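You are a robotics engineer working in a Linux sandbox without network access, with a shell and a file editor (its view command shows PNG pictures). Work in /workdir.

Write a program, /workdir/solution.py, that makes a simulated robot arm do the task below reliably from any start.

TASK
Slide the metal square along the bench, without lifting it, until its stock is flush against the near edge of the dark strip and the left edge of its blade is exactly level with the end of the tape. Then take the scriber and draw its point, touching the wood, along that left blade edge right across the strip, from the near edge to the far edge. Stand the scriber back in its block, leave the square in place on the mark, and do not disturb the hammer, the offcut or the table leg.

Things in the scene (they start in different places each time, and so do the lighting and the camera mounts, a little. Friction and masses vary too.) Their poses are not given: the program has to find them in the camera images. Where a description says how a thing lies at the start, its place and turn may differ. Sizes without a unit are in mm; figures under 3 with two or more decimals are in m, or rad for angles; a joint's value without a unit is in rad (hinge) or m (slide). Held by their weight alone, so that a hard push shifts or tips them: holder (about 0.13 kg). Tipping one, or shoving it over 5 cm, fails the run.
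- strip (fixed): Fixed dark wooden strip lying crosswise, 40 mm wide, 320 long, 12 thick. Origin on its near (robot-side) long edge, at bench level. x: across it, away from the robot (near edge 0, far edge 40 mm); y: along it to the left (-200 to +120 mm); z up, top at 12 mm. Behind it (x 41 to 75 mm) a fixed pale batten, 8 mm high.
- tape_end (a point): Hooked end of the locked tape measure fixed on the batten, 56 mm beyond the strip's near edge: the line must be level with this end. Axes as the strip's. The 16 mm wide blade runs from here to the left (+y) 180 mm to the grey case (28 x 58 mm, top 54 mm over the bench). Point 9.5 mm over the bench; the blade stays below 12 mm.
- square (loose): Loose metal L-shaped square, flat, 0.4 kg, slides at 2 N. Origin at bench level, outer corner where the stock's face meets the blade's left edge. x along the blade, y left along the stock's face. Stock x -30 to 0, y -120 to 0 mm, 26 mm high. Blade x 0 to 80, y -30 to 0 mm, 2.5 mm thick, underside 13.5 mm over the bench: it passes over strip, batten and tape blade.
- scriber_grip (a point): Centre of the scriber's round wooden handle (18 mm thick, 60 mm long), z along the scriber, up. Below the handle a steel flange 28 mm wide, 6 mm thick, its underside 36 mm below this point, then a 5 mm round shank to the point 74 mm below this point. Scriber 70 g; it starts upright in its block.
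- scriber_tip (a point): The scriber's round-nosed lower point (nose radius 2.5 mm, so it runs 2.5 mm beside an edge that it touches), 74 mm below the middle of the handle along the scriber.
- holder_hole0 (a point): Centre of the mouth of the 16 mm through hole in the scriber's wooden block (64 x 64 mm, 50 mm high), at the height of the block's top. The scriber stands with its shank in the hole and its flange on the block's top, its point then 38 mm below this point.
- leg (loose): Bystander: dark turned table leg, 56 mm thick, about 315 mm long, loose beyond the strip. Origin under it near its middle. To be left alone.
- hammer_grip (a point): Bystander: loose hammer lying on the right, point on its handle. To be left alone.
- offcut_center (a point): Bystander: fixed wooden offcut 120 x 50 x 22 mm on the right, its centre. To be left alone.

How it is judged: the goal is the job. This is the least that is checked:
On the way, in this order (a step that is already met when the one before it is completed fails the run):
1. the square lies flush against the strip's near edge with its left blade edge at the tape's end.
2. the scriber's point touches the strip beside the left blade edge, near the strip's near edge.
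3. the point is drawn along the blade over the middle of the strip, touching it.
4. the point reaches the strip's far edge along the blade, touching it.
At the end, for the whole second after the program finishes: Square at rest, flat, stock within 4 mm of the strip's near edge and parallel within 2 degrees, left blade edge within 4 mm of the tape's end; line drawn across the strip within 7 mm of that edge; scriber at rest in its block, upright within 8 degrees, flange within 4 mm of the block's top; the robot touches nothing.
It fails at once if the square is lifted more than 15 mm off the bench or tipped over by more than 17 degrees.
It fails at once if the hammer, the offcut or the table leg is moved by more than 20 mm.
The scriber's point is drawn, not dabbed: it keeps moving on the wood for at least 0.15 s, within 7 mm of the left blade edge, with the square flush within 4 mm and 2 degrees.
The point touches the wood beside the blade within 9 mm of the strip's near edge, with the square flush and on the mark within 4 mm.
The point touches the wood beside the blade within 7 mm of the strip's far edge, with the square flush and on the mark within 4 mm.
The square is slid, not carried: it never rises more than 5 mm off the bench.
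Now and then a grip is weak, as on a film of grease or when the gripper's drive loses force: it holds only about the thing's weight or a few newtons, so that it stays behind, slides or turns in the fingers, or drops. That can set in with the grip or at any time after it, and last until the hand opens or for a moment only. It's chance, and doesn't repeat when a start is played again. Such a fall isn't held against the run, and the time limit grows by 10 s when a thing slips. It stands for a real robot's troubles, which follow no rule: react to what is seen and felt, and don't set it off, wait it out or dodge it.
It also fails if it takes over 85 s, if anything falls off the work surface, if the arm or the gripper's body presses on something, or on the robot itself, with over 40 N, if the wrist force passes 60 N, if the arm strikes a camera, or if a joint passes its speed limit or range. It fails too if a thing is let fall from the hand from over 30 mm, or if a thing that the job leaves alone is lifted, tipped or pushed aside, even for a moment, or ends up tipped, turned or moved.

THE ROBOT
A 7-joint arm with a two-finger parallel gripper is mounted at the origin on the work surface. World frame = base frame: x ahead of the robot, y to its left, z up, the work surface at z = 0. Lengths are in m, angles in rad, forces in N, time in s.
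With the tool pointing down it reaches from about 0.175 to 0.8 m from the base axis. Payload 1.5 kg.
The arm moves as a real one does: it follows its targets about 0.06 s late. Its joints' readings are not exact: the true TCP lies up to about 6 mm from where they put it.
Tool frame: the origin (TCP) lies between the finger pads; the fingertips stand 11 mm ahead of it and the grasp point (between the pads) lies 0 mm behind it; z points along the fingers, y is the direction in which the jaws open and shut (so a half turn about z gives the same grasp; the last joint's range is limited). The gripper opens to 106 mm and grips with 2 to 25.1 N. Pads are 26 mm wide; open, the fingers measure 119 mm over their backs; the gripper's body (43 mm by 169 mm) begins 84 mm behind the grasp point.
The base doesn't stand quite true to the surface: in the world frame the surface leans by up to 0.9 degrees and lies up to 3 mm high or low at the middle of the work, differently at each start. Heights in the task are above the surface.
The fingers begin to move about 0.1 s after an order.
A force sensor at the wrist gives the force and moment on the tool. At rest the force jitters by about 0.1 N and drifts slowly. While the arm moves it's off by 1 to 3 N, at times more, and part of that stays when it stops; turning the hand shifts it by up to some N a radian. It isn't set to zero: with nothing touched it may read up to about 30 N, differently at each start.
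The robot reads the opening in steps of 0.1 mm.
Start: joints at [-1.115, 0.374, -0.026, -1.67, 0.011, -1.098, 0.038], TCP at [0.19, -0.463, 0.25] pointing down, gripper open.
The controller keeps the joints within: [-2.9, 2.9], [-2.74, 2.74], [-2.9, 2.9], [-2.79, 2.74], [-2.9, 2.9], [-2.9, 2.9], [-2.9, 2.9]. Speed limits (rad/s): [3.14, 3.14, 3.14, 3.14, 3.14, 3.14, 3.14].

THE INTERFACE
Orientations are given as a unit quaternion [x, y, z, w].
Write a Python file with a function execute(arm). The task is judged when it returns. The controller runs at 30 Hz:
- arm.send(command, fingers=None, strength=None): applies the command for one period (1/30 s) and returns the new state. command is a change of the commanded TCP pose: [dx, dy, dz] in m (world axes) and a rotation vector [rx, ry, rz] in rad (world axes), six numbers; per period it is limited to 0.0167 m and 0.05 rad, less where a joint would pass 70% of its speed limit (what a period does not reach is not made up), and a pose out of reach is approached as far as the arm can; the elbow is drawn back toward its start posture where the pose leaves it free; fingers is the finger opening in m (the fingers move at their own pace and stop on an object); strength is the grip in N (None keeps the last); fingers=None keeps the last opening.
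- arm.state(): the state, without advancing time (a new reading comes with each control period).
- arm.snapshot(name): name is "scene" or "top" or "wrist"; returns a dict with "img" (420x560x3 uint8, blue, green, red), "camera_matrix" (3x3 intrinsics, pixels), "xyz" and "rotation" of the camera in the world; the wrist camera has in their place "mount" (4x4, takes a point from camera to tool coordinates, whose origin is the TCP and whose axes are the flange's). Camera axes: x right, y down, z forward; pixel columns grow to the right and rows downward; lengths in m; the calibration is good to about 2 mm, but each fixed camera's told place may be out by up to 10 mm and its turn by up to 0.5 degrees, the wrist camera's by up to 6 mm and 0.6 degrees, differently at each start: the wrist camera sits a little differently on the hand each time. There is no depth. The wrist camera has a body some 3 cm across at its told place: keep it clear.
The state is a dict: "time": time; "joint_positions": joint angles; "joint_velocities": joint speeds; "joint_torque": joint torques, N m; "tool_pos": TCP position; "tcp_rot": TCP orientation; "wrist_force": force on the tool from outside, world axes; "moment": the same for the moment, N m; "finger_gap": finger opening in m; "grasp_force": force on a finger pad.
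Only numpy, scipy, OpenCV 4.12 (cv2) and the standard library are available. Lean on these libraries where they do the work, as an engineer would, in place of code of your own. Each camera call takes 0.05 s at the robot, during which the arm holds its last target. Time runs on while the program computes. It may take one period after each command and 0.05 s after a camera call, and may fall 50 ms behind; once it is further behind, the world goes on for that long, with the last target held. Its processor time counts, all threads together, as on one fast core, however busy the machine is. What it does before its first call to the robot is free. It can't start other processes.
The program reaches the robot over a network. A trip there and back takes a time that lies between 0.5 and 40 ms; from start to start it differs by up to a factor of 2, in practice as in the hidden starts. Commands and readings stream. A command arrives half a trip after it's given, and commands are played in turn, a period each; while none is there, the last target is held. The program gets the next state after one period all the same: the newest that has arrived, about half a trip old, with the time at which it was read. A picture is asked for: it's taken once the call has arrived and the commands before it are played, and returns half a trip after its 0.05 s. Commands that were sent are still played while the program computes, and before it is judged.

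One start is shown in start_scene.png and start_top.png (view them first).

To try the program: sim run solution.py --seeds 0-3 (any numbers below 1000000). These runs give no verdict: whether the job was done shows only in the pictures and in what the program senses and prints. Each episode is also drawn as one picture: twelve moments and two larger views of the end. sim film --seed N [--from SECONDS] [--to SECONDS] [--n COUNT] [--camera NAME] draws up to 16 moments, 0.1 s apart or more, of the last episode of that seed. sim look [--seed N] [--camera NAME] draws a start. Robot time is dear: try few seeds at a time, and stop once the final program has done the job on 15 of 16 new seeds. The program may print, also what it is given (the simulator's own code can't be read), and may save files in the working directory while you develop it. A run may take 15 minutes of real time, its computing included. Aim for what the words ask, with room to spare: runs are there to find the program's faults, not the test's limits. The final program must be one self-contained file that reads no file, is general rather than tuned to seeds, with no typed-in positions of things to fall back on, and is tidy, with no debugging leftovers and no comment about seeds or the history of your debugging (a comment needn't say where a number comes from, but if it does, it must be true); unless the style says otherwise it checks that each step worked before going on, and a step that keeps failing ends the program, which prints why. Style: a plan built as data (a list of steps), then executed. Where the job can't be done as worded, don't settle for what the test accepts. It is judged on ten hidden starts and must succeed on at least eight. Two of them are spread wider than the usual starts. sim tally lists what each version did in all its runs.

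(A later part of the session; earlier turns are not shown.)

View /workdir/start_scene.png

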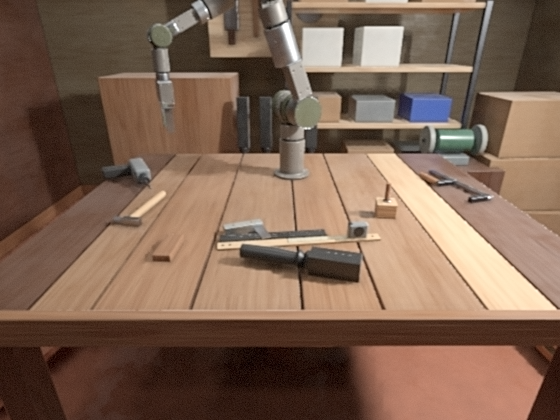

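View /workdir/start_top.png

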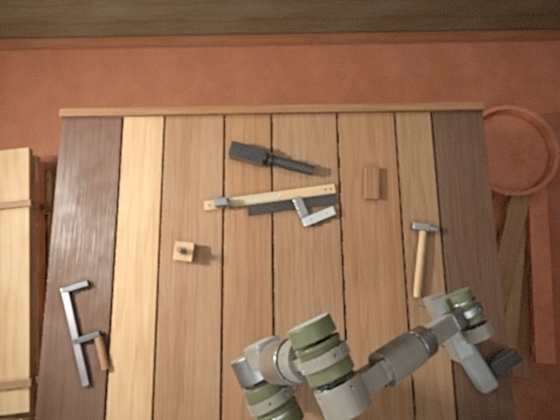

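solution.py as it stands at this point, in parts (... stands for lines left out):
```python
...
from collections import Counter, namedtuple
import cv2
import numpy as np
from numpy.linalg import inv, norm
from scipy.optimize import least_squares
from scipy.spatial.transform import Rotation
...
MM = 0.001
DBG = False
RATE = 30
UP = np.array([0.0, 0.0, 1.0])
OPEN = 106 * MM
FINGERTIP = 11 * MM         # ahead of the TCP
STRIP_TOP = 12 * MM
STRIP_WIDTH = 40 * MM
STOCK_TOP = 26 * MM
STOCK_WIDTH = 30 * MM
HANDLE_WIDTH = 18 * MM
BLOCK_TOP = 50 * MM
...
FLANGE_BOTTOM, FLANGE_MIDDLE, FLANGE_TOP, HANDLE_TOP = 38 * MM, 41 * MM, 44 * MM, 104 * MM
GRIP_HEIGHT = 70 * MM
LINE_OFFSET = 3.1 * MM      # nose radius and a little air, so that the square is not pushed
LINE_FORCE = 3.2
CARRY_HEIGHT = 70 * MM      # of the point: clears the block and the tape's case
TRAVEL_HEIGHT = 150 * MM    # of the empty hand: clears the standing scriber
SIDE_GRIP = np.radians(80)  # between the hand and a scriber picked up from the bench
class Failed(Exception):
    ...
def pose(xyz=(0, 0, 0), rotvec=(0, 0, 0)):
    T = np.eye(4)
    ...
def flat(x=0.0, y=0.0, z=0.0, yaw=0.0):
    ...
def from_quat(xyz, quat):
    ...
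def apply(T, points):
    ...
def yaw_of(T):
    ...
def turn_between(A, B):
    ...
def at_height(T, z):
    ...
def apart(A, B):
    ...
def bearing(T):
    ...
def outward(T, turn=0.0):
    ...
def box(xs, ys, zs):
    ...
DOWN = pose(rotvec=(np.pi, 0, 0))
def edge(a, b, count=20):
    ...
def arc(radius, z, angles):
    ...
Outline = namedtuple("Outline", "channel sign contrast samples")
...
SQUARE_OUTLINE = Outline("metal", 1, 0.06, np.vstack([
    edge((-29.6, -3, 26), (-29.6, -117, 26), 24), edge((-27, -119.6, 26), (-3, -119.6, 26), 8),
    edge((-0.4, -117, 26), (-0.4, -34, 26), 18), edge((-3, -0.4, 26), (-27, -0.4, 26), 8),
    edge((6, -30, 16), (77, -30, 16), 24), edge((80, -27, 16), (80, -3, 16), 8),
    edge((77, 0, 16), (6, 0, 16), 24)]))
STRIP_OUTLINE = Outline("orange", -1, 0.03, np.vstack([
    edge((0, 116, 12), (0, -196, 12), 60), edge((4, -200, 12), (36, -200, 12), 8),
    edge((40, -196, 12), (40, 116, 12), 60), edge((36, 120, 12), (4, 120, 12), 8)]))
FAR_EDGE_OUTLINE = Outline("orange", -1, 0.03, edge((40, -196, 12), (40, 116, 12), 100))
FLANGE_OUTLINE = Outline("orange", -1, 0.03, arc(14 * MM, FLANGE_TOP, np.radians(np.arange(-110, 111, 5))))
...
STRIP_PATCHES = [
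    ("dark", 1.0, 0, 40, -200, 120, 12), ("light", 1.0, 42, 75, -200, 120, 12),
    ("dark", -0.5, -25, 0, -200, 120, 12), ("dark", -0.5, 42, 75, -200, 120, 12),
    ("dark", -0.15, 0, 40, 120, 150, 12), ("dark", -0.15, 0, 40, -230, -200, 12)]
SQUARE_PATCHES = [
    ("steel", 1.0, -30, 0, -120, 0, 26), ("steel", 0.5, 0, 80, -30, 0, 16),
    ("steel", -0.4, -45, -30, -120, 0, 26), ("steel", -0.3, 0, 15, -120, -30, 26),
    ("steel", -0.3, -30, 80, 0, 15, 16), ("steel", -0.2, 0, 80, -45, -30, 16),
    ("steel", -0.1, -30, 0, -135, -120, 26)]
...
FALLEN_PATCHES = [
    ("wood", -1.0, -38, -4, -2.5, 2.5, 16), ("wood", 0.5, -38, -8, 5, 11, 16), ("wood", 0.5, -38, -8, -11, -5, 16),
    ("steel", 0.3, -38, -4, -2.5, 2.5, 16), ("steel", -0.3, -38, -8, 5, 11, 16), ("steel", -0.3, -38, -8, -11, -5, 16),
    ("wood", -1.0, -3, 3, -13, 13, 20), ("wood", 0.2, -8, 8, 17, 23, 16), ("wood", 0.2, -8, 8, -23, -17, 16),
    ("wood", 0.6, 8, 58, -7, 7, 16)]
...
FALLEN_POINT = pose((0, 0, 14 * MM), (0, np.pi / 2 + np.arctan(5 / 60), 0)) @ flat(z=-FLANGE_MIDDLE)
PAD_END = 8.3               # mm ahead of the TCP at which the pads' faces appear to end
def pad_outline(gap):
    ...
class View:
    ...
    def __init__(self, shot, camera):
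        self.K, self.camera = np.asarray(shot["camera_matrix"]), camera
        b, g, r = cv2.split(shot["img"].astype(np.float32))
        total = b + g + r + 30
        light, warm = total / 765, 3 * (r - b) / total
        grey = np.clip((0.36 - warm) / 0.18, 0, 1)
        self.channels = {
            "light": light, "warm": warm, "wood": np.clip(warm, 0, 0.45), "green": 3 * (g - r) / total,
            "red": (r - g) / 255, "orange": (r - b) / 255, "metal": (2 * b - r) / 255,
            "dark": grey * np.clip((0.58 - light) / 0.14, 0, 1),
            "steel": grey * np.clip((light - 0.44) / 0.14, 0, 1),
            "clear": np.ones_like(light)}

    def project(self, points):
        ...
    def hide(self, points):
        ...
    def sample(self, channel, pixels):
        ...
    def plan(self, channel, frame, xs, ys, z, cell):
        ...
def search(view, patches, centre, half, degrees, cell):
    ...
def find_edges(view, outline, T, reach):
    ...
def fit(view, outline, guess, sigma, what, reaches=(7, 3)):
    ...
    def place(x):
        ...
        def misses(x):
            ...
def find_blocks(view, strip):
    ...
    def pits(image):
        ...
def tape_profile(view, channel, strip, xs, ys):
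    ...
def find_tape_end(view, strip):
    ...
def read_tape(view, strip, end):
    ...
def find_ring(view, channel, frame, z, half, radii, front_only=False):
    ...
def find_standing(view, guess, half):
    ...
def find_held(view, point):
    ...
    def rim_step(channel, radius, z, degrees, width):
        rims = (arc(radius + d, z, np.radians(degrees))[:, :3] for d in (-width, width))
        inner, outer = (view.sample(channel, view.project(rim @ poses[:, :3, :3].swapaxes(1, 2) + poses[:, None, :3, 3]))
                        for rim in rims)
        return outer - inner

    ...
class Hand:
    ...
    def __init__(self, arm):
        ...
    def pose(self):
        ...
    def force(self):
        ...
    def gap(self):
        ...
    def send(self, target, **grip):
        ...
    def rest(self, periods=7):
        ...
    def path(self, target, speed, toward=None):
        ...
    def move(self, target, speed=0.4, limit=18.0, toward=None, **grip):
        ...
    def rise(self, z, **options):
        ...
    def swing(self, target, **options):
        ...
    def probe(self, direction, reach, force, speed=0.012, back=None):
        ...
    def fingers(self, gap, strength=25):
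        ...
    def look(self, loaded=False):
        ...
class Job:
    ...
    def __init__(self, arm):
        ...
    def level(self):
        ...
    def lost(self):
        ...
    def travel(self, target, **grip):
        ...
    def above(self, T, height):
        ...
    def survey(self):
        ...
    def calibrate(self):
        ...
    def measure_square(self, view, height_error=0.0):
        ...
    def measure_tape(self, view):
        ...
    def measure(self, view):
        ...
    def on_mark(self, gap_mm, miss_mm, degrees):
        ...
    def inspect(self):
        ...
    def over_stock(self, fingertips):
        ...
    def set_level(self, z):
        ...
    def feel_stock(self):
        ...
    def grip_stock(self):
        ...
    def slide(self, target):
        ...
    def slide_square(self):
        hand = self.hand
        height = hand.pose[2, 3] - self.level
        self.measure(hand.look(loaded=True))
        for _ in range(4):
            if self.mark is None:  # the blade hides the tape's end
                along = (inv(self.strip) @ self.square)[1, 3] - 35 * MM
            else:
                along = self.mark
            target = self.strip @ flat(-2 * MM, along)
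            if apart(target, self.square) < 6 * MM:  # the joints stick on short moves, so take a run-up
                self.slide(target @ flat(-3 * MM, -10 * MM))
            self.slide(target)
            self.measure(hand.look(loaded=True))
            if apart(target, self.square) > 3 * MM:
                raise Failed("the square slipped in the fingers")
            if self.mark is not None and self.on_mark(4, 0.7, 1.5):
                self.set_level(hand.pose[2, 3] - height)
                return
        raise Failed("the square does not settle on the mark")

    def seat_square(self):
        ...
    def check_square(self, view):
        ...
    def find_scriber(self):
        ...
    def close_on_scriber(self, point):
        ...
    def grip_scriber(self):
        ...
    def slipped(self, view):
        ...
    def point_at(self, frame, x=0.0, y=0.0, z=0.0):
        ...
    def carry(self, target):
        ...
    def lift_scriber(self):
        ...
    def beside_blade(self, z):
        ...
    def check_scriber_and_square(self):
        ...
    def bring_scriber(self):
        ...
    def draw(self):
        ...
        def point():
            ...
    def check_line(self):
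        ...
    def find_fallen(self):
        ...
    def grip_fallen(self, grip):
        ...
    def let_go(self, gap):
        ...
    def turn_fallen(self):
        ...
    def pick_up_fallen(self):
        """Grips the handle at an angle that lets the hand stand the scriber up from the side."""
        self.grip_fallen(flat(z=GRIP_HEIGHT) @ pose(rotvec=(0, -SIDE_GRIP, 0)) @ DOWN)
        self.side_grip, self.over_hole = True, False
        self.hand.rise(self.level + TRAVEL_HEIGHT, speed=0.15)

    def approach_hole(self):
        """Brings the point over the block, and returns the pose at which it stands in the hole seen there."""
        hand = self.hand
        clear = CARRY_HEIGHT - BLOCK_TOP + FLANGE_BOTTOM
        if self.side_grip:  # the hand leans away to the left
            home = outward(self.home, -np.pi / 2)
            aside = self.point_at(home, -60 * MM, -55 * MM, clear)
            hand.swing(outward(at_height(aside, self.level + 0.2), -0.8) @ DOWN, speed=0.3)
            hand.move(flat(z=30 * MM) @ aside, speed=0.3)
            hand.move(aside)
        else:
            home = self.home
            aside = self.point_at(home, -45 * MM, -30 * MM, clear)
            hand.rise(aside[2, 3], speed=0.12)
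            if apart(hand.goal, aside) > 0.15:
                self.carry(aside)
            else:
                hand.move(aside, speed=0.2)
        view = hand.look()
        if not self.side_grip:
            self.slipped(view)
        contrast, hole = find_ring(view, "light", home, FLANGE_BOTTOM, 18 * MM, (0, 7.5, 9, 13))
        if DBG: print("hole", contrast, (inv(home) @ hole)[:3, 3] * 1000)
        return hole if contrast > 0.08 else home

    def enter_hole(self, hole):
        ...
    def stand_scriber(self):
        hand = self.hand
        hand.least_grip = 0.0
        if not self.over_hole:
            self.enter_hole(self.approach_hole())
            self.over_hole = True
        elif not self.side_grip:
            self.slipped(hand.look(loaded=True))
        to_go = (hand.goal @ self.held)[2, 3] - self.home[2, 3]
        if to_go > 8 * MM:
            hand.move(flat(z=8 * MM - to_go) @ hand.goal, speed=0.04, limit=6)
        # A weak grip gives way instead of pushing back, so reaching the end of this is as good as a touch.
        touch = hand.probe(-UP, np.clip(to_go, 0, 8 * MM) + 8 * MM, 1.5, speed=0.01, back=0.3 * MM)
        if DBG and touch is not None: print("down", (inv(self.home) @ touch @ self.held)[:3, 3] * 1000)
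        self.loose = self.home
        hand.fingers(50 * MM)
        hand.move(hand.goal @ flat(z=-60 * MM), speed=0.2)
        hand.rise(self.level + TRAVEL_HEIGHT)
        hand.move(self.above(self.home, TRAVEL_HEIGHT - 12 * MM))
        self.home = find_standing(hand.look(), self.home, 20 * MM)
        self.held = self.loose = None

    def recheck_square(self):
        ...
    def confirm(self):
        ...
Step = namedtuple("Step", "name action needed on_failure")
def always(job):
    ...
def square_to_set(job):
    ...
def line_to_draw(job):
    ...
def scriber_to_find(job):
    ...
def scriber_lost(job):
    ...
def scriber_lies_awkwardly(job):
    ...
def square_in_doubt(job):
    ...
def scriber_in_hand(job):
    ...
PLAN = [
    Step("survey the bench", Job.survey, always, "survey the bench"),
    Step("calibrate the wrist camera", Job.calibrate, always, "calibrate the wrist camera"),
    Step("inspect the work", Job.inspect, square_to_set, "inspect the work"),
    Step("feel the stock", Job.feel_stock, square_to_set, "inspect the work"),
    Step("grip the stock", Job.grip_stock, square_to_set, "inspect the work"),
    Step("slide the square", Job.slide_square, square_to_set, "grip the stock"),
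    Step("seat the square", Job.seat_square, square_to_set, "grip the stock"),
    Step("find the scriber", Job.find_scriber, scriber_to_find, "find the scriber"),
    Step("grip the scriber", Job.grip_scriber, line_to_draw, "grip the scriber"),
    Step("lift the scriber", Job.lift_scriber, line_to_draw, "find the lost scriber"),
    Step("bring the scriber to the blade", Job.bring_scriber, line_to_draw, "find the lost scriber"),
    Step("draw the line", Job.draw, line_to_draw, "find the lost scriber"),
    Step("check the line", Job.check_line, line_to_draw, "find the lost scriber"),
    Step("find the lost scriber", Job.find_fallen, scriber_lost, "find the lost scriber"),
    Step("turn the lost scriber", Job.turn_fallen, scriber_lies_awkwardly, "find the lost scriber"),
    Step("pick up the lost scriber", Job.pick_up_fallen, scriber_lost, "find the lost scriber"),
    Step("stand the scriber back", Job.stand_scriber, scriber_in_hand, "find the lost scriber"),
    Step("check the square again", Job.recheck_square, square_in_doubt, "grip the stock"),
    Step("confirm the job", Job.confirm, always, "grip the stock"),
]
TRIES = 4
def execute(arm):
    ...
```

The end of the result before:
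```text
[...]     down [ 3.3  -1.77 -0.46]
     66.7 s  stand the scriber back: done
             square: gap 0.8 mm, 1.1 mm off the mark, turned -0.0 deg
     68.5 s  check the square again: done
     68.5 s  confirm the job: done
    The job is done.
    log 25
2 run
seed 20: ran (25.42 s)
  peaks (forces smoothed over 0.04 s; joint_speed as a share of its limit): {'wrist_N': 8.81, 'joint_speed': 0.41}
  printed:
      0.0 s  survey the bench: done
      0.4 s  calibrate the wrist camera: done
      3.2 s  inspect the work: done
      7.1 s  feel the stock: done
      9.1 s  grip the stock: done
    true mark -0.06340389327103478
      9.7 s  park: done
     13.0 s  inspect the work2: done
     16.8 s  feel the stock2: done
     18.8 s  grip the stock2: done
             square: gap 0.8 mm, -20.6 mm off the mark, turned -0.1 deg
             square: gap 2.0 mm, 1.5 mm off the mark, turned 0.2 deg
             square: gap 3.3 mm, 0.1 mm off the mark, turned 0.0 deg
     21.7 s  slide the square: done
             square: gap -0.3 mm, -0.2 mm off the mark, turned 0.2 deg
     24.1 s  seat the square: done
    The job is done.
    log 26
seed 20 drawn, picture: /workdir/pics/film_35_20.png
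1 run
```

```bash
cd /workdir; python3 - <<'E'
import re
s=open('solution.py').read()
def rep(a,b,n=1):
    global s
    assert s.count(a)==n,(s.count(a),a)
    s=s.replace(a,b)
s=''.join(l for l in s.splitlines(True) if 'DBG' not in l)
rep("        touch = hand.probe(-UP, np.clip","        hand.probe(-UP, np.clip")
rep('''            hand.swing(outward(at_height(aside''','''            hand.rise(self.level + TRAVEL_HEIGHT, speed=0.15)
            hand.swing(outward(at_height(aside''')
rep('''        self.side_grip, self.over_hole = True, False
        self.hand.rise(self.level + TRAVEL_HEIGHT, speed=0.15)
''','''        self.side_grip, self.over_hole = True, False
        self.hand.move(flat(z=20 * MM) @ self.hand.goal, speed=0.1)
''')
rep('''        for _ in range(4):
            if self.mark is None:''','''        lying = inv(self.strip) @ self.square
        if apply(lying, (0, -120 * MM, 0))[0] > 0:  # the stock reaches round the strip's end: draw it back first
            self.slide(self.strip @ flat(-15 * MM, lying[1, 3]))
        for _ in range(4):
            if self.mark is None:''')
rep('''            "light": light, "warm": warm, "wood": np.clip(warm, 0, 0.45), "green": 3 * (g - r) / total,
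            "red": (r - g) / 255, "orange": (r - b) / 255, "metal": (2 * b - r) / 255,
''','''            # Ratios stand up to shadows, and serve to find things.
            "light": light, "warm": warm, "wood": np.clip(warm, 0, 0.45), "green": 3 * (g - r) / total,
''')
rep('''            "clear": np.ones_like(light)}''','''            # Plain differences leave an edge where it is, and serve to measure them.
            "red": (r - g) / 255, "orange": (r - b) / 255, "metal": (2 * b - r) / 255,
            # 1 where nothing is known to be in the way.
            "clear": np.ones_like(light)}''')
rep('''        inner, outer = (view.sample(channel, view.project(rim @ poses[:, :3, :3].swapaxes(1, 2) + poses[:, None, :3, 3]))
                        for rim in rims)
''','''        rims = (rim @ poses[:, :3, :3].swapaxes(1, 2) + poses[:, None, :3, 3] for rim in rims)
        inner, outer = (view.sample(channel, view.project(rim)) for rim in rims)
''')
open('solution.py','w').write(s)
E
cat solution.py; awk 'length>120{print FILENAME": "FNR}' solution.py; python3 -m pyflakes solution.py 2>&1 | head
```

```text
"""Set a try square to a tape's end and scribe a line along its blade.

The top camera finds things roughly, the wrist camera measures them, and heights are felt.
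Poses are 4x4 matrices in metres; the shapes of things are written in millimetres.
The job is the list PLAN at the end of the file.
"""
from collections import Counter, namedtuple

import cv2
import numpy as np
from numpy.linalg import inv, norm
from scipy.optimize import least_squares
from scipy.spatial.transform import Rotation

cv2.setNumThreads(1)

MM = 0.001
RATE = 30
UP = np.array([0.0, 0.0, 1.0])
OPEN = 106 * MM
FINGERTIP = 11 * MM         # ahead of the TCP
STRIP_TOP = 12 * MM
STRIP_WIDTH = 40 * MM
STOCK_TOP = 26 * MM
STOCK_WIDTH = 30 * MM
HANDLE_WIDTH = 18 * MM
BLOCK_TOP = 50 * MM
# Along the scriber, from its point.
FLANGE_BOTTOM, FLANGE_MIDDLE, FLANGE_TOP, HANDLE_TOP = 38 * MM, 41 * MM, 44 * MM, 104 * MM
GRIP_HEIGHT = 70 * MM
LINE_OFFSET = 3.1 * MM      # nose radius and a little air, so that the square is not pushed
LINE_FORCE = 3.2
CARRY_HEIGHT = 70 * MM      # of the point: clears the block and the tape's case
TRAVEL_HEIGHT = 150 * MM    # of the empty hand: clears the standing scriber
SIDE_GRIP = np.radians(80)  # between the hand and a scriber picked up from the bench


class Failed(Exception):
    """A step did not work."""


# ---------------------------------------------------------------- geometry

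def pose(xyz=(0, 0, 0), rotvec=(0, 0, 0)):
    T = np.eye(4)
    T[:3, :3] = cv2.Rodrigues(np.array(rotvec, float))[0]
    T[:3, 3] = xyz
    return T


def flat(x=0.0, y=0.0, z=0.0, yaw=0.0):
    return pose((x, y, z), (0, 0, yaw))


def from_quat(xyz, quat):
    return pose(xyz, Rotation.from_quat(quat).as_rotvec())


def apply(T, points):
    return np.asarray(points, float) @ T[:3, :3].T + T[:3, 3]


def yaw_of(T):
    return np.arctan2(T[1, 0], T[0, 0])


def turn_between(A, B):
    return Rotation.from_matrix(B[:3, :3] @ A[:3, :3].T).as_rotvec()


def at_height(T, z):
    return flat(z=z - T[2, 3]) @ T


def apart(A, B):
    return norm(A[:2, 3] - B[:2, 3])


def bearing(T):
    """The turn of a pose from the direction that leads straight out from the robot's base."""
    return np.angle(np.exp(1j * (yaw_of(T) - np.arctan2(T[1, 3], T[0, 3]))))


def outward(T, turn=0.0):
    """A level pose in the place of T, with a given bearing."""
    return flat(*T[:3, 3], np.arctan2(T[1, 3], T[0, 3]) + turn)


def box(xs, ys, zs):
    return np.array([(x, y, z) for x in xs for y in ys for z in zs]) * MM


DOWN = pose(rotvec=(np.pi, 0, 0))


# ---------------------------------------------------------------- shapes

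def edge(a, b, count=20):
    """Rows of point and tangent from a to b; seen from the camera, the body is on the left."""
    a, b = np.array(a, float), np.array(b, float)
    return np.c_[np.linspace(a, b, count) * MM, np.tile((b - a) / norm(b - a), (count, 1))]


def arc(radius, z, angles):
    c, s = np.cos(angles), np.sin(angles)
    return np.c_[radius * c, radius * s, z + 0 * c, -s, c, 0 * c]


# An outline has more of `channel` inside than outside if sign is 1, and less if it is -1.
Outline = namedtuple("Outline", "channel sign contrast samples")

# The stock's edges are bevelled, so its top looks a little smaller than it is.
SQUARE_OUTLINE = Outline("metal", 1, 0.06, np.vstack([
    edge((-29.6, -3, 26), (-29.6, -117, 26), 24), edge((-27, -119.6, 26), (-3, -119.6, 26), 8),
    edge((-0.4, -117, 26), (-0.4, -34, 26), 18), edge((-3, -0.4, 26), (-27, -0.4, 26), 8),
    edge((6, -30, 16), (77, -30, 16), 24), edge((80, -27, 16), (80, -3, 16), 8),
    edge((77, 0, 16), (6, 0, 16), 24)]))
STRIP_OUTLINE = Outline("orange", -1, 0.03, np.vstack([
    edge((0, 116, 12), (0, -196, 12), 60), edge((4, -200, 12), (36, -200, 12), 8),
    edge((40, -196, 12), (40, 116, 12), 60), edge((36, 120, 12), (4, 120, 12), 8)]))
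FAR_EDGE_OUTLINE = Outline("orange", -1, 0.03, edge((40, -196, 12), (40, 116, 12), 100))
FLANGE_OUTLINE = Outline("orange", -1, 0.03, arc(14 * MM, FLANGE_TOP, np.radians(np.arange(-110, 111, 5))))

# Patches for the rough search: channel, weight, x range, y range, height.
STRIP_PATCHES = [
    ("dark", 1.0, 0, 40, -200, 120, 12), ("light", 1.0, 42, 75, -200, 120, 12),
    ("dark", -0.5, -25, 0, -200, 120, 12), ("dark", -0.5, 42, 75, -200, 120, 12),
    ("dark", -0.15, 0, 40, 120, 150, 12), ("dark", -0.15, 0, 40, -230, -200, 12)]
SQUARE_PATCHES = [
    ("steel", 1.0, -30, 0, -120, 0, 26), ("steel", 0.5, 0, 80, -30, 0, 16),
    ("steel", -0.4, -45, -30, -120, 0, 26), ("steel", -0.3, 0, 15, -120, -30, 26),
    ("steel", -0.3, -30, 80, 0, 15, 16), ("steel", -0.2, 0, 80, -45, -30, 16),
    ("steel", -0.1, -30, 0, -135, -120, 26)]
# A scriber lying on the bench: origin under the flange, x toward the handle.
FALLEN_PATCHES = [
    ("wood", -1.0, -38, -4, -2.5, 2.5, 16), ("wood", 0.5, -38, -8, 5, 11, 16), ("wood", 0.5, -38, -8, -11, -5, 16),
    ("steel", 0.3, -38, -4, -2.5, 2.5, 16), ("steel", -0.3, -38, -8, 5, 11, 16), ("steel", -0.3, -38, -8, -11, -5, 16),
    ("wood", -1.0, -3, 3, -13, 13, 20), ("wood", 0.2, -8, 8, 17, 23, 16), ("wood", 0.2, -8, 8, -23, -17, 16),
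    ("wood", 0.6, 8, 58, -7, 7, 16)]
# Its point's frame (z along it) in that frame: it rests on its flange and its handle's end.
FALLEN_POINT = pose((0, 0, 14 * MM), (0, np.pi / 2 + np.arctan(5 / 60), 0)) @ flat(z=-FLANGE_MIDDLE)

PAD_END = 8.3               # mm ahead of the TCP at which the pads' faces appear to end


def pad_outline(gap):
    """The edges of the finger pads that stand against the bench, in the tool frame."""
    y = gap / MM / 2
    return Outline("red", -1, 0.02, np.vstack([
        edge((-13, y, 6), (-13, y, -38)), edge((10, y, PAD_END), (-10, y, PAD_END)),
        edge((-13, -y, -38), (-13, -y, 6)), edge((-10, -y, PAD_END), (10, -y, PAD_END))]))


# ---------------------------------------------------------------- vision

class View:
    """A picture, its colour channels and the pose of the camera that took it."""

    def __init__(self, shot, camera):
        self.K, self.camera = np.asarray(shot["camera_matrix"]), camera
        b, g, r = cv2.split(shot["img"].astype(np.float32))
        total = b + g + r + 30
        light, warm = total / 765, 3 * (r - b) / total
        grey = np.clip((0.36 - warm) / 0.18, 0, 1)
        self.channels = {
            # Ratios stand up to shadows, and serve to find things.
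            "light": light, "warm": warm, "wood": np.clip(warm, 0, 0.45), "green": 3 * (g - r) / total,
            "dark": grey * np.clip((0.58 - light) / 0.14, 0, 1),
            "steel": grey * np.clip((light - 0.44) / 0.14, 0, 1),
            # Plain differences leave an edge where it is, and serve to measure them.
            "red": (r - g) / 255, "orange": (r - b) / 255, "metal": (2 * b - r) / 255,
            # 1 where nothing is known to be in the way.
            "clear": np.ones_like(light)}

    def project(self, points):
        p = apply(inv(self.camera), points) @ self.K.T
        return p[..., :2] / p[..., 2:]

    def hide(self, points):
        """Marks the picture of a convex body as showing nothing behind it."""
        hull = cv2.convexHull(np.round(self.project(points)).astype(np.int32))
        cv2.fillConvexPoly(self.channels["clear"], hull, 0)

    def sample(self, channel, pixels):
        return cv2.remap(self.channels[channel], pixels.astype(np.float32), None, cv2.INTER_LINEAR)

    def plan(self, channel, frame, xs, ys, z, cell):
        """A channel as it lies on the plane z of a frame: rows along x, columns along y."""
        grid = np.array([[0, cell, xs[0]], [cell, 0, ys[0]], [0, 0, z], [0, 0, 1]])
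        H = self.K @ (inv(self.camera) @ frame)[:3] @ grid
        size = (round((ys[1] - ys[0]) / cell) + 1, round((xs[1] - xs[0]) / cell) + 1)
        return cv2.warpPerspective(self.channels[channel], H, size,
                                   flags=cv2.INTER_LINEAR | cv2.WARP_INVERSE_MAP)


def search(view, patches, centre, half, degrees, cell):
    """The best score and pose of a pattern of patches within +-half (x, y) of a pose."""
    half = np.array(half)
    spans = np.array([p[2:6] for p in patches]).reshape(-1, 2, 2) * MM
    low, high = spans.min((0, 2)), spans.max((0, 2))
    corners = np.round((spans - low[:, None]) / cell + 0.49).astype(int)
    nx, ny = (2 * half / cell).astype(int) + 1
    xs, ys = zip(low - half, high + half + 2 * cell)
    best = (-np.inf, None)
    for yaw in np.radians(degrees):
        frame = centre @ flat(yaw=yaw)
        sums = {(c, z): cv2.integral(view.plan(c, frame, xs, ys, z * MM, cell), sdepth=cv2.CV_32F)
                for c, z in {(p[0], p[6]) for p in patches}}
        score = np.zeros((nx, ny), np.float32)
        for patch, ((i0, i1), (j0, j1)) in zip(patches, corners):
            rows = sums[patch[0], patch[6]][i1:i1 + nx] - sums[patch[0], patch[6]][i0:i0 + nx]
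            score += (rows[:, j1:j1 + ny] - rows[:, j0:j0 + ny]) * np.float32(patch[1] / (i1 - i0) / (j1 - j0))
        _, top, _, (j, i) = cv2.minMaxLoc(score)
        if top > best[0]:
            best = (top, frame @ flat(i * cell - half[0], j * cell - half[1]))
    return best


def find_edges(view, outline, T, reach):
    """Looks across an outline for its edges: model points, pixels, normals, and the number in sight."""
    points, tangents = outline.samples[:, :3], outline.samples[:, 3:]
    pixels = view.project(apply(T, points))
    along = view.project(apply(T, points + MM * tangents)) - pixels
    along /= norm(along, axis=1, keepdims=True)
    normals = np.c_[-along[:, 1], along[:, 0]]
    steps = np.arange(-reach - 1.5, reach + 1.6, 0.5)
    lines = pixels[:, None] + steps[:, None] * normals[:, None]
    in_sight = view.sample("clear", lines).min(1) > 0.99
    profile = sum(view.sample(outline.channel, lines + s * along[:, None]) for s in (-1, 0, 1)) / 3
    drop = outline.sign * (profile[:, :-4] - profile[:, 4:])
    k = np.argmax(drop[:, 1:-1], 1) + 1
    a, b, c = (drop[np.arange(len(k)), k + i] for i in (-1, 0, 1))
    offset = steps[k + 2] + 0.25 * (a - c) / np.minimum(a - 2 * b + c, -1e-6)
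    ok = in_sight & (b > outline.contrast) & (b >= a) & (b >= c)
    return points[ok], (pixels + offset[:, None] * normals)[ok], normals[ok], in_sight.sum()


def fit(view, outline, guess, sigma, what, reaches=(7, 3)):
    """Fits a pose to an outline. sigma: how far the guess may be out in x, y, z and about them."""
    sigma = np.array(sigma, float)
    free = np.flatnonzero(sigma)

    def place(x):
        change = np.zeros(6)
        change[free] = x * sigma[free]
        return guess @ pose(change[:3], change[3:])

    x = np.zeros(len(free))
    for reach in reaches:
        points, pixels, normals, in_sight = find_edges(view, outline, place(x), reach)
        if len(points) < 15:
            raise Failed(f"{what} is not in sight")

        def misses(x):
            return np.sum((view.project(apply(place(x), points)) - pixels) * normals, 1)

        x = least_squares(lambda x: np.r_[misses(x), x], x, loss="soft_l1", f_scale=reach / 5,
                          ftol=1e-3, max_nfev=12).x
    if np.sum(abs(misses(x)) < 1.8) < 0.5 * in_sight:
        raise Failed(f"{what} does not match the picture")
    return place(x)


def find_blocks(view, strip):
    """Places left of the strip's middle that show a small dark grey spot amid pale wood, best first."""
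    cell, xs, ys = 3 * MM, (0.15, 0.8), (-0.1, 0.7)
    light, warm = (view.plan(c, np.eye(4), xs, ys, BLOCK_TOP + 6 * MM, cell) for c in ("light", "warm"))
    bars = []
    for angle in np.arange(8) * np.pi / 8:
        dx, dy = round(8 * np.cos(angle)), round(8 * np.sin(angle))
        bars.append(cv2.line(np.zeros((17, 17), np.uint8), (8 - dx, 8 - dy), (8 + dx, 8 + dy), 1))

    def pits(image):
        filled = np.min([cv2.morphologyEx(image, cv2.MORPH_CLOSE, bar) for bar in bars], 0)
        return cv2.GaussianBlur(filled - image, (0, 0), 2)

    radius = np.hypot(*np.mgrid[-10:11, -10:11])
    ring = ((radius > 6.5) & (radius < 10)).astype(np.float32)
    wood = np.clip((warm - 0.2) / 0.12, 0, 1) * np.clip((light - 0.35) / 0.25, 0, 1)
    score = np.sqrt(np.maximum(pits(light) * pits(warm), 0)) * cv2.filter2D(wood, -1, ring / ring.sum()) ** 2
    i, j = np.indices(score.shape)
    places = np.dstack([xs[0] + cell * i, ys[0] + cell * j, 0 * i])
    x, y, _ = np.moveaxis(apply(inv(strip), places), 2, 0)
    score[(y < 0.12) | ((x > 0.02) & (x < 0.1) & (y < 0.34))] = 0
    found = []
    for _ in range(3):
        _, _, _, (j, i) = cv2.minMaxLoc(score)
        found.append(places[i, j])
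        cv2.circle(score, (j, i), 15, 0, -1)
    return found


def tape_profile(view, channel, strip, xs, ys):
    """Positions along the strip, and a channel's mean across the tape there (nan where hidden)."""
    cell = 0.5 * MM
    values, clear = (view.plan(c, strip, xs, ys, 9.5 * MM, cell) for c in (channel, "clear"))
    clear = clear > 0.99
    count = clear.sum(0)
    mean = np.where(count >= 3, (values * clear).sum(0) / np.maximum(count, 1), np.nan)
    return ys[0] + cell * np.arange(len(mean)), mean


def find_tape_end(view, strip):
    """Where along the strip the tape's colour gives way to the batten's; None if that is hidden."""
    y, green = tape_profile(view, "green", strip, (50 * MM, 63 * MM), (-0.15, 0.14))
    y, green = y[~np.isnan(green)], green[~np.isnan(green)]
    if len(y) < 100:
        raise Failed("the tape is not in sight")
    k = np.argmin(np.cumsum(green - green.mean())[:-1])
    if np.median(green[k + 1:]) - np.median(green[:k + 1]) < 0.04:
        raise Failed("the tape cannot be told from the batten")
    hidden = np.ptp(y[max(k - 4, 0):k + 5]) > 8 * MM
    return None if hidden else y[k] + MM


def read_tape(view, strip, end):
    """Refines the tape's end on its ticks, which stand every 10 mm from it."""
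    y, light = tape_profile(view, "light", strip, (54 * MM, 58 * MM), (end + 5 * MM, end + 45 * MM))
    ticks = np.nan_to_num((np.roll(light, 4) + np.roll(light, -4)) / 2 - light)[4:-4]
    weight = np.maximum(ticks, 0) ** 2
    phase = np.sum(weight * np.exp(2j * np.pi * (y[4:-4] - end) / (10 * MM)))
    if ticks.max() < 0.02 or abs(phase) < 0.6 * weight.sum():
        return end
    return end + np.angle(phase) / (2 * np.pi) * 10 * MM


def find_ring(view, channel, frame, z, half, radii, front_only=False):
    """Where, within +-half of a frame, a ring (radii 0 to 1) is lowest against one round it (2 to 3)."""
    cell = 0.5 * MM
    n = round(radii[3] * MM / cell)
    span = (-half - n * cell, half + n * cell)
    x, y = np.mgrid[-n:n + 1, -n:n + 1] * cell / MM
    radius = np.hypot(x, y)
    used = (x > -0.4 * radius) | (not front_only)
    inner, outer = (used & (radius >= a) & (radius < b) for a, b in (radii[:2], radii[2:]))
    pattern = (outer / outer.sum() - inner / inner.sum()).astype(np.float32)
    match = cv2.matchTemplate(view.plan(channel, frame, span, span, z, cell), pattern, cv2.TM_CCORR)
    _, contrast, _, (j, i) = cv2.minMaxLoc(match)
< truncated lines 339-718 >
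...   raise
        hand.move(self.above(seen, HANDLE_TOP + FINGERTIP + 14 * MM), fingers=2 * MM)
        touch = hand.probe(-UP, 30 * MM, 1.5, speed=0.014, back=7 * MM)
        if touch is None:
            raise Failed("the top of the scriber was not felt")
        self.home = at_height(seen, touch[2, 3] - FINGERTIP - HANDLE_TOP)

    def close_on_scriber(self, point):
        hand = self.hand
        hand.fingers(0.0)
        if abs(hand.gap - HANDLE_WIDTH) > 3 * MM:
            raise Failed("the fingers did not close on the scriber")
        hand.least_gap, hand.least_grip = HANDLE_WIDTH - 4 * MM, 12.0
        hand.rest(3)
        self.held, self.loose = inv(hand.pose) @ point, None
        self.held[1, 3] = 0.0  # the pads centre it

    def grip_scriber(self):
        hand = self.hand
        hand.fingers(50 * MM)
        self.travel(self.above(self.home, HANDLE_TOP + FINGERTIP + 7 * MM))
        seen = find_standing(hand.look(), self.home, 15 * MM)
        hand.move(self.above(seen, GRIP_HEIGHT), speed=0.1, limit=6)
        self.home = find_standing(hand.look(), seen, 6 * MM)
        hand.move(self.above(self.home, GRIP_HEIGHT))
        self.close_on_scriber(self.home)
        self.side_grip, self.over_hole = False, True

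    def slipped(self, view):
        """Whether the scriber has moved in the fingers; if so, its new pose is noted."""
        slide, turn, point = find_held(view, self.hand.pose @ self.held)
        if abs(slide) < 4.5 * MM and abs(turn) < np.radians(4.5):
            return False
        print(f"         scriber: slid {slide / MM:.0f} mm and turned {np.degrees(turn):.0f} deg in the fingers")
        self.held = inv(self.hand.pose) @ point
        return True

    def point_at(self, frame, x=0.0, y=0.0, z=0.0):
        """The hand pose that holds the scriber upright with its point at a place in a frame."""
        return frame @ flat(x, y, z) @ inv(self.held)

    def carry(self, target):
        """Carries the scriber round by the open bench on the strip's near side."""
        toward = apply(self.strip, (-0.13, 0.2, 0))
        toward[2] = max(target[2, 3], self.hand.goal[2, 3])
        self.hand.move(target, speed=0.35, toward=toward)

    def lift_scriber(self):
        hand = self.hand
        hand.move(self.point_at(self.home, z=20 * MM), speed=0.08)
        if self.slipped(hand.look()):
            raise Failed("the scriber does not come along")
        hand.move(self.point_at(self.home, z=CARRY_HEIGHT - BLOCK_TOP + FLANGE_BOTTOM), speed=0.12)

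    # -- drawing

    def beside_blade(self, z):
        return self.point_at(self.strip, -14 * MM, self.mark + 24 * MM, z)

    def check_scriber_and_square(self):
        hand = self.hand
        hand.move(self.beside_blade(34 * MM), speed=0.12)
        view = hand.look()
        if self.slipped(view):
            raise Failed("the scriber has slipped in the fingers")
        view.hide(apply(hand.pose @ self.held, box((-16, 16), (-16, 16), (36, 104))))
        self.check_square(view)

    def bring_scriber(self):
        self.over_hole = False
        self.carry(self.beside_blade(CARRY_HEIGHT))
        self.check_scriber_and_square()

    def draw(self):
        """Sets the point down at the near edge and draws until it is felt to run off the far edge."""
        hand = self.hand
        line = self.square @ flat(0, LINE_OFFSET, STRIP_TOP)

        def point():
            return (inv(line) @ hand.pose @ self.held)[:3, 3]

        hand.move(self.point_at(line, 1 * MM, 0, 6 * MM), speed=0.06, limit=6)
        zero = hand.rest(5)[2]
        if hand.probe(-UP, 10.5 * MM, 1.0, speed=0.006) is None or abs(point()[2]) > 4 * MM:
            raise Failed("the point did not meet the strip where it should")
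        start = point()
        stroke = list(hand.path(pose(line[:3, 0] * (STRIP_WIDTH + 5 * MM)) @ hand.goal, 0.022))
        load, bias, loads = 1.5, 0.0, []
        for step in stroke[:1] * 10 + stroke:
            load += 0.5 * (hand.force[2] - zero - load)
            loads.append(load)
            x, _, z = point()
            ran_off = x > STRIP_WIDTH - 4 * MM and load < 0.5 * LINE_FORCE
            if ran_off or z < start[2] - 2.5 * MM or (load < 0.6 and x > start[0] + 2 * MM):
                break
            # The arm builds up force for as long as its target lies below the wood,
            # so the target is set from the measured height.
            bias += 0.002 * MM * (LINE_FORCE - load)
            depth = 0.14 * MM * (LINE_FORCE - load) - 0.3 * MM * max(load - LINE_FORCE - 1.3, 0) + bias
            hand.send(at_height(step, hand.pose[2, 3] - depth))
        hand.move(flat(z=6 * MM) @ hand.goal, speed=0.05)
        print(f"         line: from {start[0] / MM:.0f} to {x / MM:.0f} mm, pressed with {np.median(loads):.1f} N")
        if not ran_off:
            raise Failed("the point did not stay on the wood up to the far edge")

    def check_line(self):
        self.check_scriber_and_square()
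        self.drawn = True

    # -- putting the scriber back

    def find_fallen(self):
        """Looks for a scriber that has left the fingers: in its block if it was over that, else on the bench."""
        hand = self.hand
        if self.loose is None:
            self.loose = hand.pose @ self.held
        self.let_go(max(hand.gap, 36 * MM))
        hand.rise(self.level + TRAVEL_HEIGHT)
        if apart(self.loose, self.home) < 25 * MM:
            hand.swing(self.above(self.home, 0.15), fingers=OPEN)
            try:
                find_standing(hand.look(), self.home, 10 * MM)
                self.held = self.loose = None
                return
            except Failed:
                pass
        for place in (self.loose, (self.home + self.square) / 2, self.home, self.square):
            place = flat(*place[:2, 3], self.level)
            hand.swing(self.above(place, 0.25), fingers=OPEN)
            score, found = search(hand.look(), FALLEN_PATCHES, place, (0.15, 0.15), range(0, 360, 10), 2 * MM)
            if score > 0.6:
                self.loose, self.fell = found, True
                return
        raise Failed("the scriber is nowhere in sight")

    def grip_fallen(self, grip):
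        """Grips the lying handle just above the bench. grip: the hand's pose in the point's frame."""
        hand = self.hand
        grasp = self.loose @ FALLEN_POINT @ grip
        hand.swing(flat(*grasp[:2, 3], self.level + 0.11, yaw_of(grasp)) @ DOWN, fingers=70 * MM)
        score, self.loose = search(hand.look(), FALLEN_PATCHES, self.loose, (0.015, 0.015),
                                   range(-14, 15, 2), 0.5 * MM)
        if score < 0.55:
            raise Failed("what lies there is not the scriber")
        point = self.loose @ FALLEN_POINT
        tips = box((-13, 13), (0,), (11,))
        grasp = flat(z=self.level - apply(point @ grip, tips)[:, 2].min()) @ point @ grip
        hand.move(flat(z=40 * MM) @ grasp, fingers=36 * MM)
        hand.move(flat(z=17 * MM) @ grasp, speed=0.06, limit=8)
        touch = hand.probe(-UP, 27 * MM, 1.8, back=2 * MM)
        if touch is None:
            raise Failed("the bench was not felt beside the scriber")
        felt = apply(touch, tips)[:, 2].min() - self.level
        if abs(felt) < 6 * MM:  # otherwise a finger has come down on something else
            point = flat(z=felt) @ point
        hand.rest(4)
        self.close_on_scriber(point)

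    def let_go(self, gap):
        """Opens the fingers, after lowering a lying scriber that is still between them onto the bench."""
        hand = self.hand
        if abs(hand.gap - HANDLE_WIDTH) < 3 * MM:
            hand.least_gap = hand.least_grip = 0.0
            hand.probe(-UP, 50 * MM, 1.5, back=2.5 * MM)
            hand.rest(4)
        hand.fingers(gap)

    def turn_fallen(self):
        """Lays a scriber whose handle is toward the robot crosswise, where the wrist can lean over it."""
        hand = self.hand
        side = np.sign(bearing(self.loose))
        spot = outward(self.strip @ flat(-0.11, self.mark - 0.01), side * 1.2) @ flat(-GRIP_HEIGHT / 2)
        self.grip_fallen(inv(FALLEN_POINT) @ flat(GRIP_HEIGHT - FLANGE_MIDDLE, 0, 12 * MM, np.pi) @ DOWN)
        self.loose, hand.least_grip = spot, 0.0
        over_spot = spot @ FALLEN_POINT @ inv(self.held)
        hand.move(flat(z=35 * MM) @ hand.goal, speed=0.15)
        hand.swing(flat(z=35 * MM) @ over_spot, speed=0.3)
        hand.move(flat(z=7 * MM) @ over_spot, speed=0.08, limit=8)
        self.let_go(40 * MM)
        hand.rise(self.level + 0.08)

    def pick_up_fallen(self):
        """Grips the handle at an angle that lets the hand stand the scriber up from the side."""
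        self.grip_fallen(flat(z=GRIP_HEIGHT) @ pose(rotvec=(0, -SIDE_GRIP, 0)) @ DOWN)
        self.side_grip, self.over_hole = True, False
        self.hand.move(flat(z=20 * MM) @ self.hand.goal, speed=0.1)

    def approach_hole(self):
        """Brings the point over the block, and returns the pose at which it stands in the hole seen there."""
        hand = self.hand
        clear = CARRY_HEIGHT - BLOCK_TOP + FLANGE_BOTTOM
        if self.side_grip:  # the hand leans away to the left
            home = outward(self.home, -np.pi / 2)
            aside = self.point_at(home, -60 * MM, -55 * MM, clear)
            hand.rise(self.level + TRAVEL_HEIGHT, speed=0.15)
            hand.swing(outward(at_height(aside, self.level + 0.2), -0.8) @ DOWN, speed=0.3)
            hand.move(flat(z=30 * MM) @ aside, speed=0.3)
            hand.move(aside)
        else:
            home = self.home
            aside = self.point_at(home, -45 * MM, -30 * MM, clear)
            hand.rise(aside[2, 3], speed=0.12)
            if apart(hand.goal, aside) > 0.15:
                self.carry(aside)
            else:
                hand.move(aside, speed=0.2)
        view = hand.look()
        if not self.side_grip:
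            self.slipped(view)
        contrast, hole = find_ring(view, "light", home, FLANGE_BOTTOM, 18 * MM, (0, 7.5, 9, 13))
        return hole if contrast > 0.08 else home

    def enter_hole(self, hole):
        """Lowers the point into the hole; where it meets the block's top instead, tries further along."""
        hand = self.hand
        for x in np.array([0, 7, -7, 14, -14]) * MM:
            hand.move(self.point_at(hole, x, 0, FLANGE_BOTTOM + 9 * MM), speed=0.15, limit=8)
            if hand.probe(-UP, 18 * MM, 1.5, speed=0.014, back=7 * MM) is None:
                return
        raise Failed("the point does not find the hole")

    def stand_scriber(self):
        hand = self.hand
        hand.least_grip = 0.0
        if not self.over_hole:
            self.enter_hole(self.approach_hole())
            self.over_hole = True
        elif not self.side_grip:
            self.slipped(hand.look(loaded=True))
        to_go = (hand.goal @ self.held)[2, 3] - self.home[2, 3]
        if to_go > 8 * MM:
            hand.move(flat(z=8 * MM - to_go) @ hand.goal, speed=0.04, limit=6)
        # A weak grip gives way instead of pushing back, so reaching the end of this is as good as a touch.
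        hand.probe(-UP, np.clip(to_go, 0, 8 * MM) + 8 * MM, 1.5, speed=0.01, back=0.3 * MM)
        self.loose = self.home
        hand.fingers(50 * MM)
        hand.move(hand.goal @ flat(z=-60 * MM), speed=0.2)
        hand.rise(self.level + TRAVEL_HEIGHT)
        hand.move(self.above(self.home, TRAVEL_HEIGHT - 12 * MM))
        self.home = find_standing(hand.look(), self.home, 20 * MM)
        self.held = self.loose = None

    def recheck_square(self):
        """The falling scriber may have knocked it."""
        self.travel(self.above(self.square, TRAVEL_HEIGHT), fingers=OPEN)
        self.check_square(self.hand.look())

    def confirm(self):
        if not (self.placed and self.drawn):
            raise Failed("the square is still to be set" if self.drawn else "the line is still to be drawn")


# ---------------------------------------------------------------- the plan

# A step is skipped unless `needed`. If it fails, the plan goes on from the step `on_failure`.
Step = namedtuple("Step", "name action needed on_failure")


def always(job):
    return True


def square_to_set(job):
    return not job.placed


def line_to_draw(job):
    return not job.drawn


def scriber_to_find(job):
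    return job.home is None


def scriber_lost(job):
    return job.lost


def scriber_lies_awkwardly(job):
    return job.lost and abs(bearing(job.loose)) > 1.8


def square_in_doubt(job):
    return job.fell and job.drawn


def scriber_in_hand(job):
    return job.held is not None


PLAN = [
    Step("survey the bench", Job.survey, always, "survey the bench"),
    Step("calibrate the wrist camera", Job.calibrate, always, "calibrate the wrist camera"),
    Step("inspect the work", Job.inspect, square_to_set, "inspect the work"),
    Step("feel the stock", Job.feel_stock, square_to_set, "inspect the work"),
    Step("grip the stock", Job.grip_stock, square_to_set, "inspect the work"),
    Step("slide the square", Job.slide_square, square_to_set, "grip the stock"),
    Step("seat the square", Job.seat_square, square_to_set, "grip the stock"),
    Step("find the scriber", Job.find_scriber, scriber_to_find, "find the scriber"),
    Step("grip the scriber", Job.grip_scriber, line_to_draw, "grip the scriber"),
    Step("lift the scriber", Job.lift_scriber, line_to_draw, "find the lost scriber"),
    Step("bring the scriber to the blade", Job.bring_scriber, line_to_draw, "find the lost scriber"),
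    Step("draw the line", Job.draw, line_to_draw, "find the lost scriber"),
    Step("check the line", Job.check_line, line_to_draw, "find the lost scriber"),
    Step("find the lost scriber", Job.find_fallen, scriber_lost, "find the lost scriber"),
    Step("turn the lost scriber", Job.turn_fallen, scriber_lies_awkwardly, "find the lost scriber"),
    Step("pick up the lost scriber", Job.pick_up_fallen, scriber_lost, "find the lost scriber"),
    Step("stand the scriber back", Job.stand_scriber, scriber_in_hand, "find the lost scriber"),
    Step("check the square again", Job.recheck_square, square_in_doubt, "grip the stock"),
    Step("confirm the job", Job.confirm, always, "grip the stock"),
]
TRIES = 4


def execute(arm):
    job, failures = Job(arm), Counter()
    names = [step.name for step in PLAN]
    index = 0
    while index < len(PLAN):
        step = PLAN[index]
        index += 1
        if not step.needed(job):
            continue
        try:
            step.action(job)
            print(f"{job.hand.state['time']:5.1f} s  {step.name}: done")
        except Failed as why:
            print(f"{job.hand.state['time']:5.1f} s  {step.name}: FAILED, {why}")
            failures[step.name] += 1
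            if failures[step.name] == TRIES:
                print(f"Giving up: could not {step.name} in {TRIES} tries, because {why}.")
                return
            index = names.index(step.on_failure)
    print("The job is done.")
```

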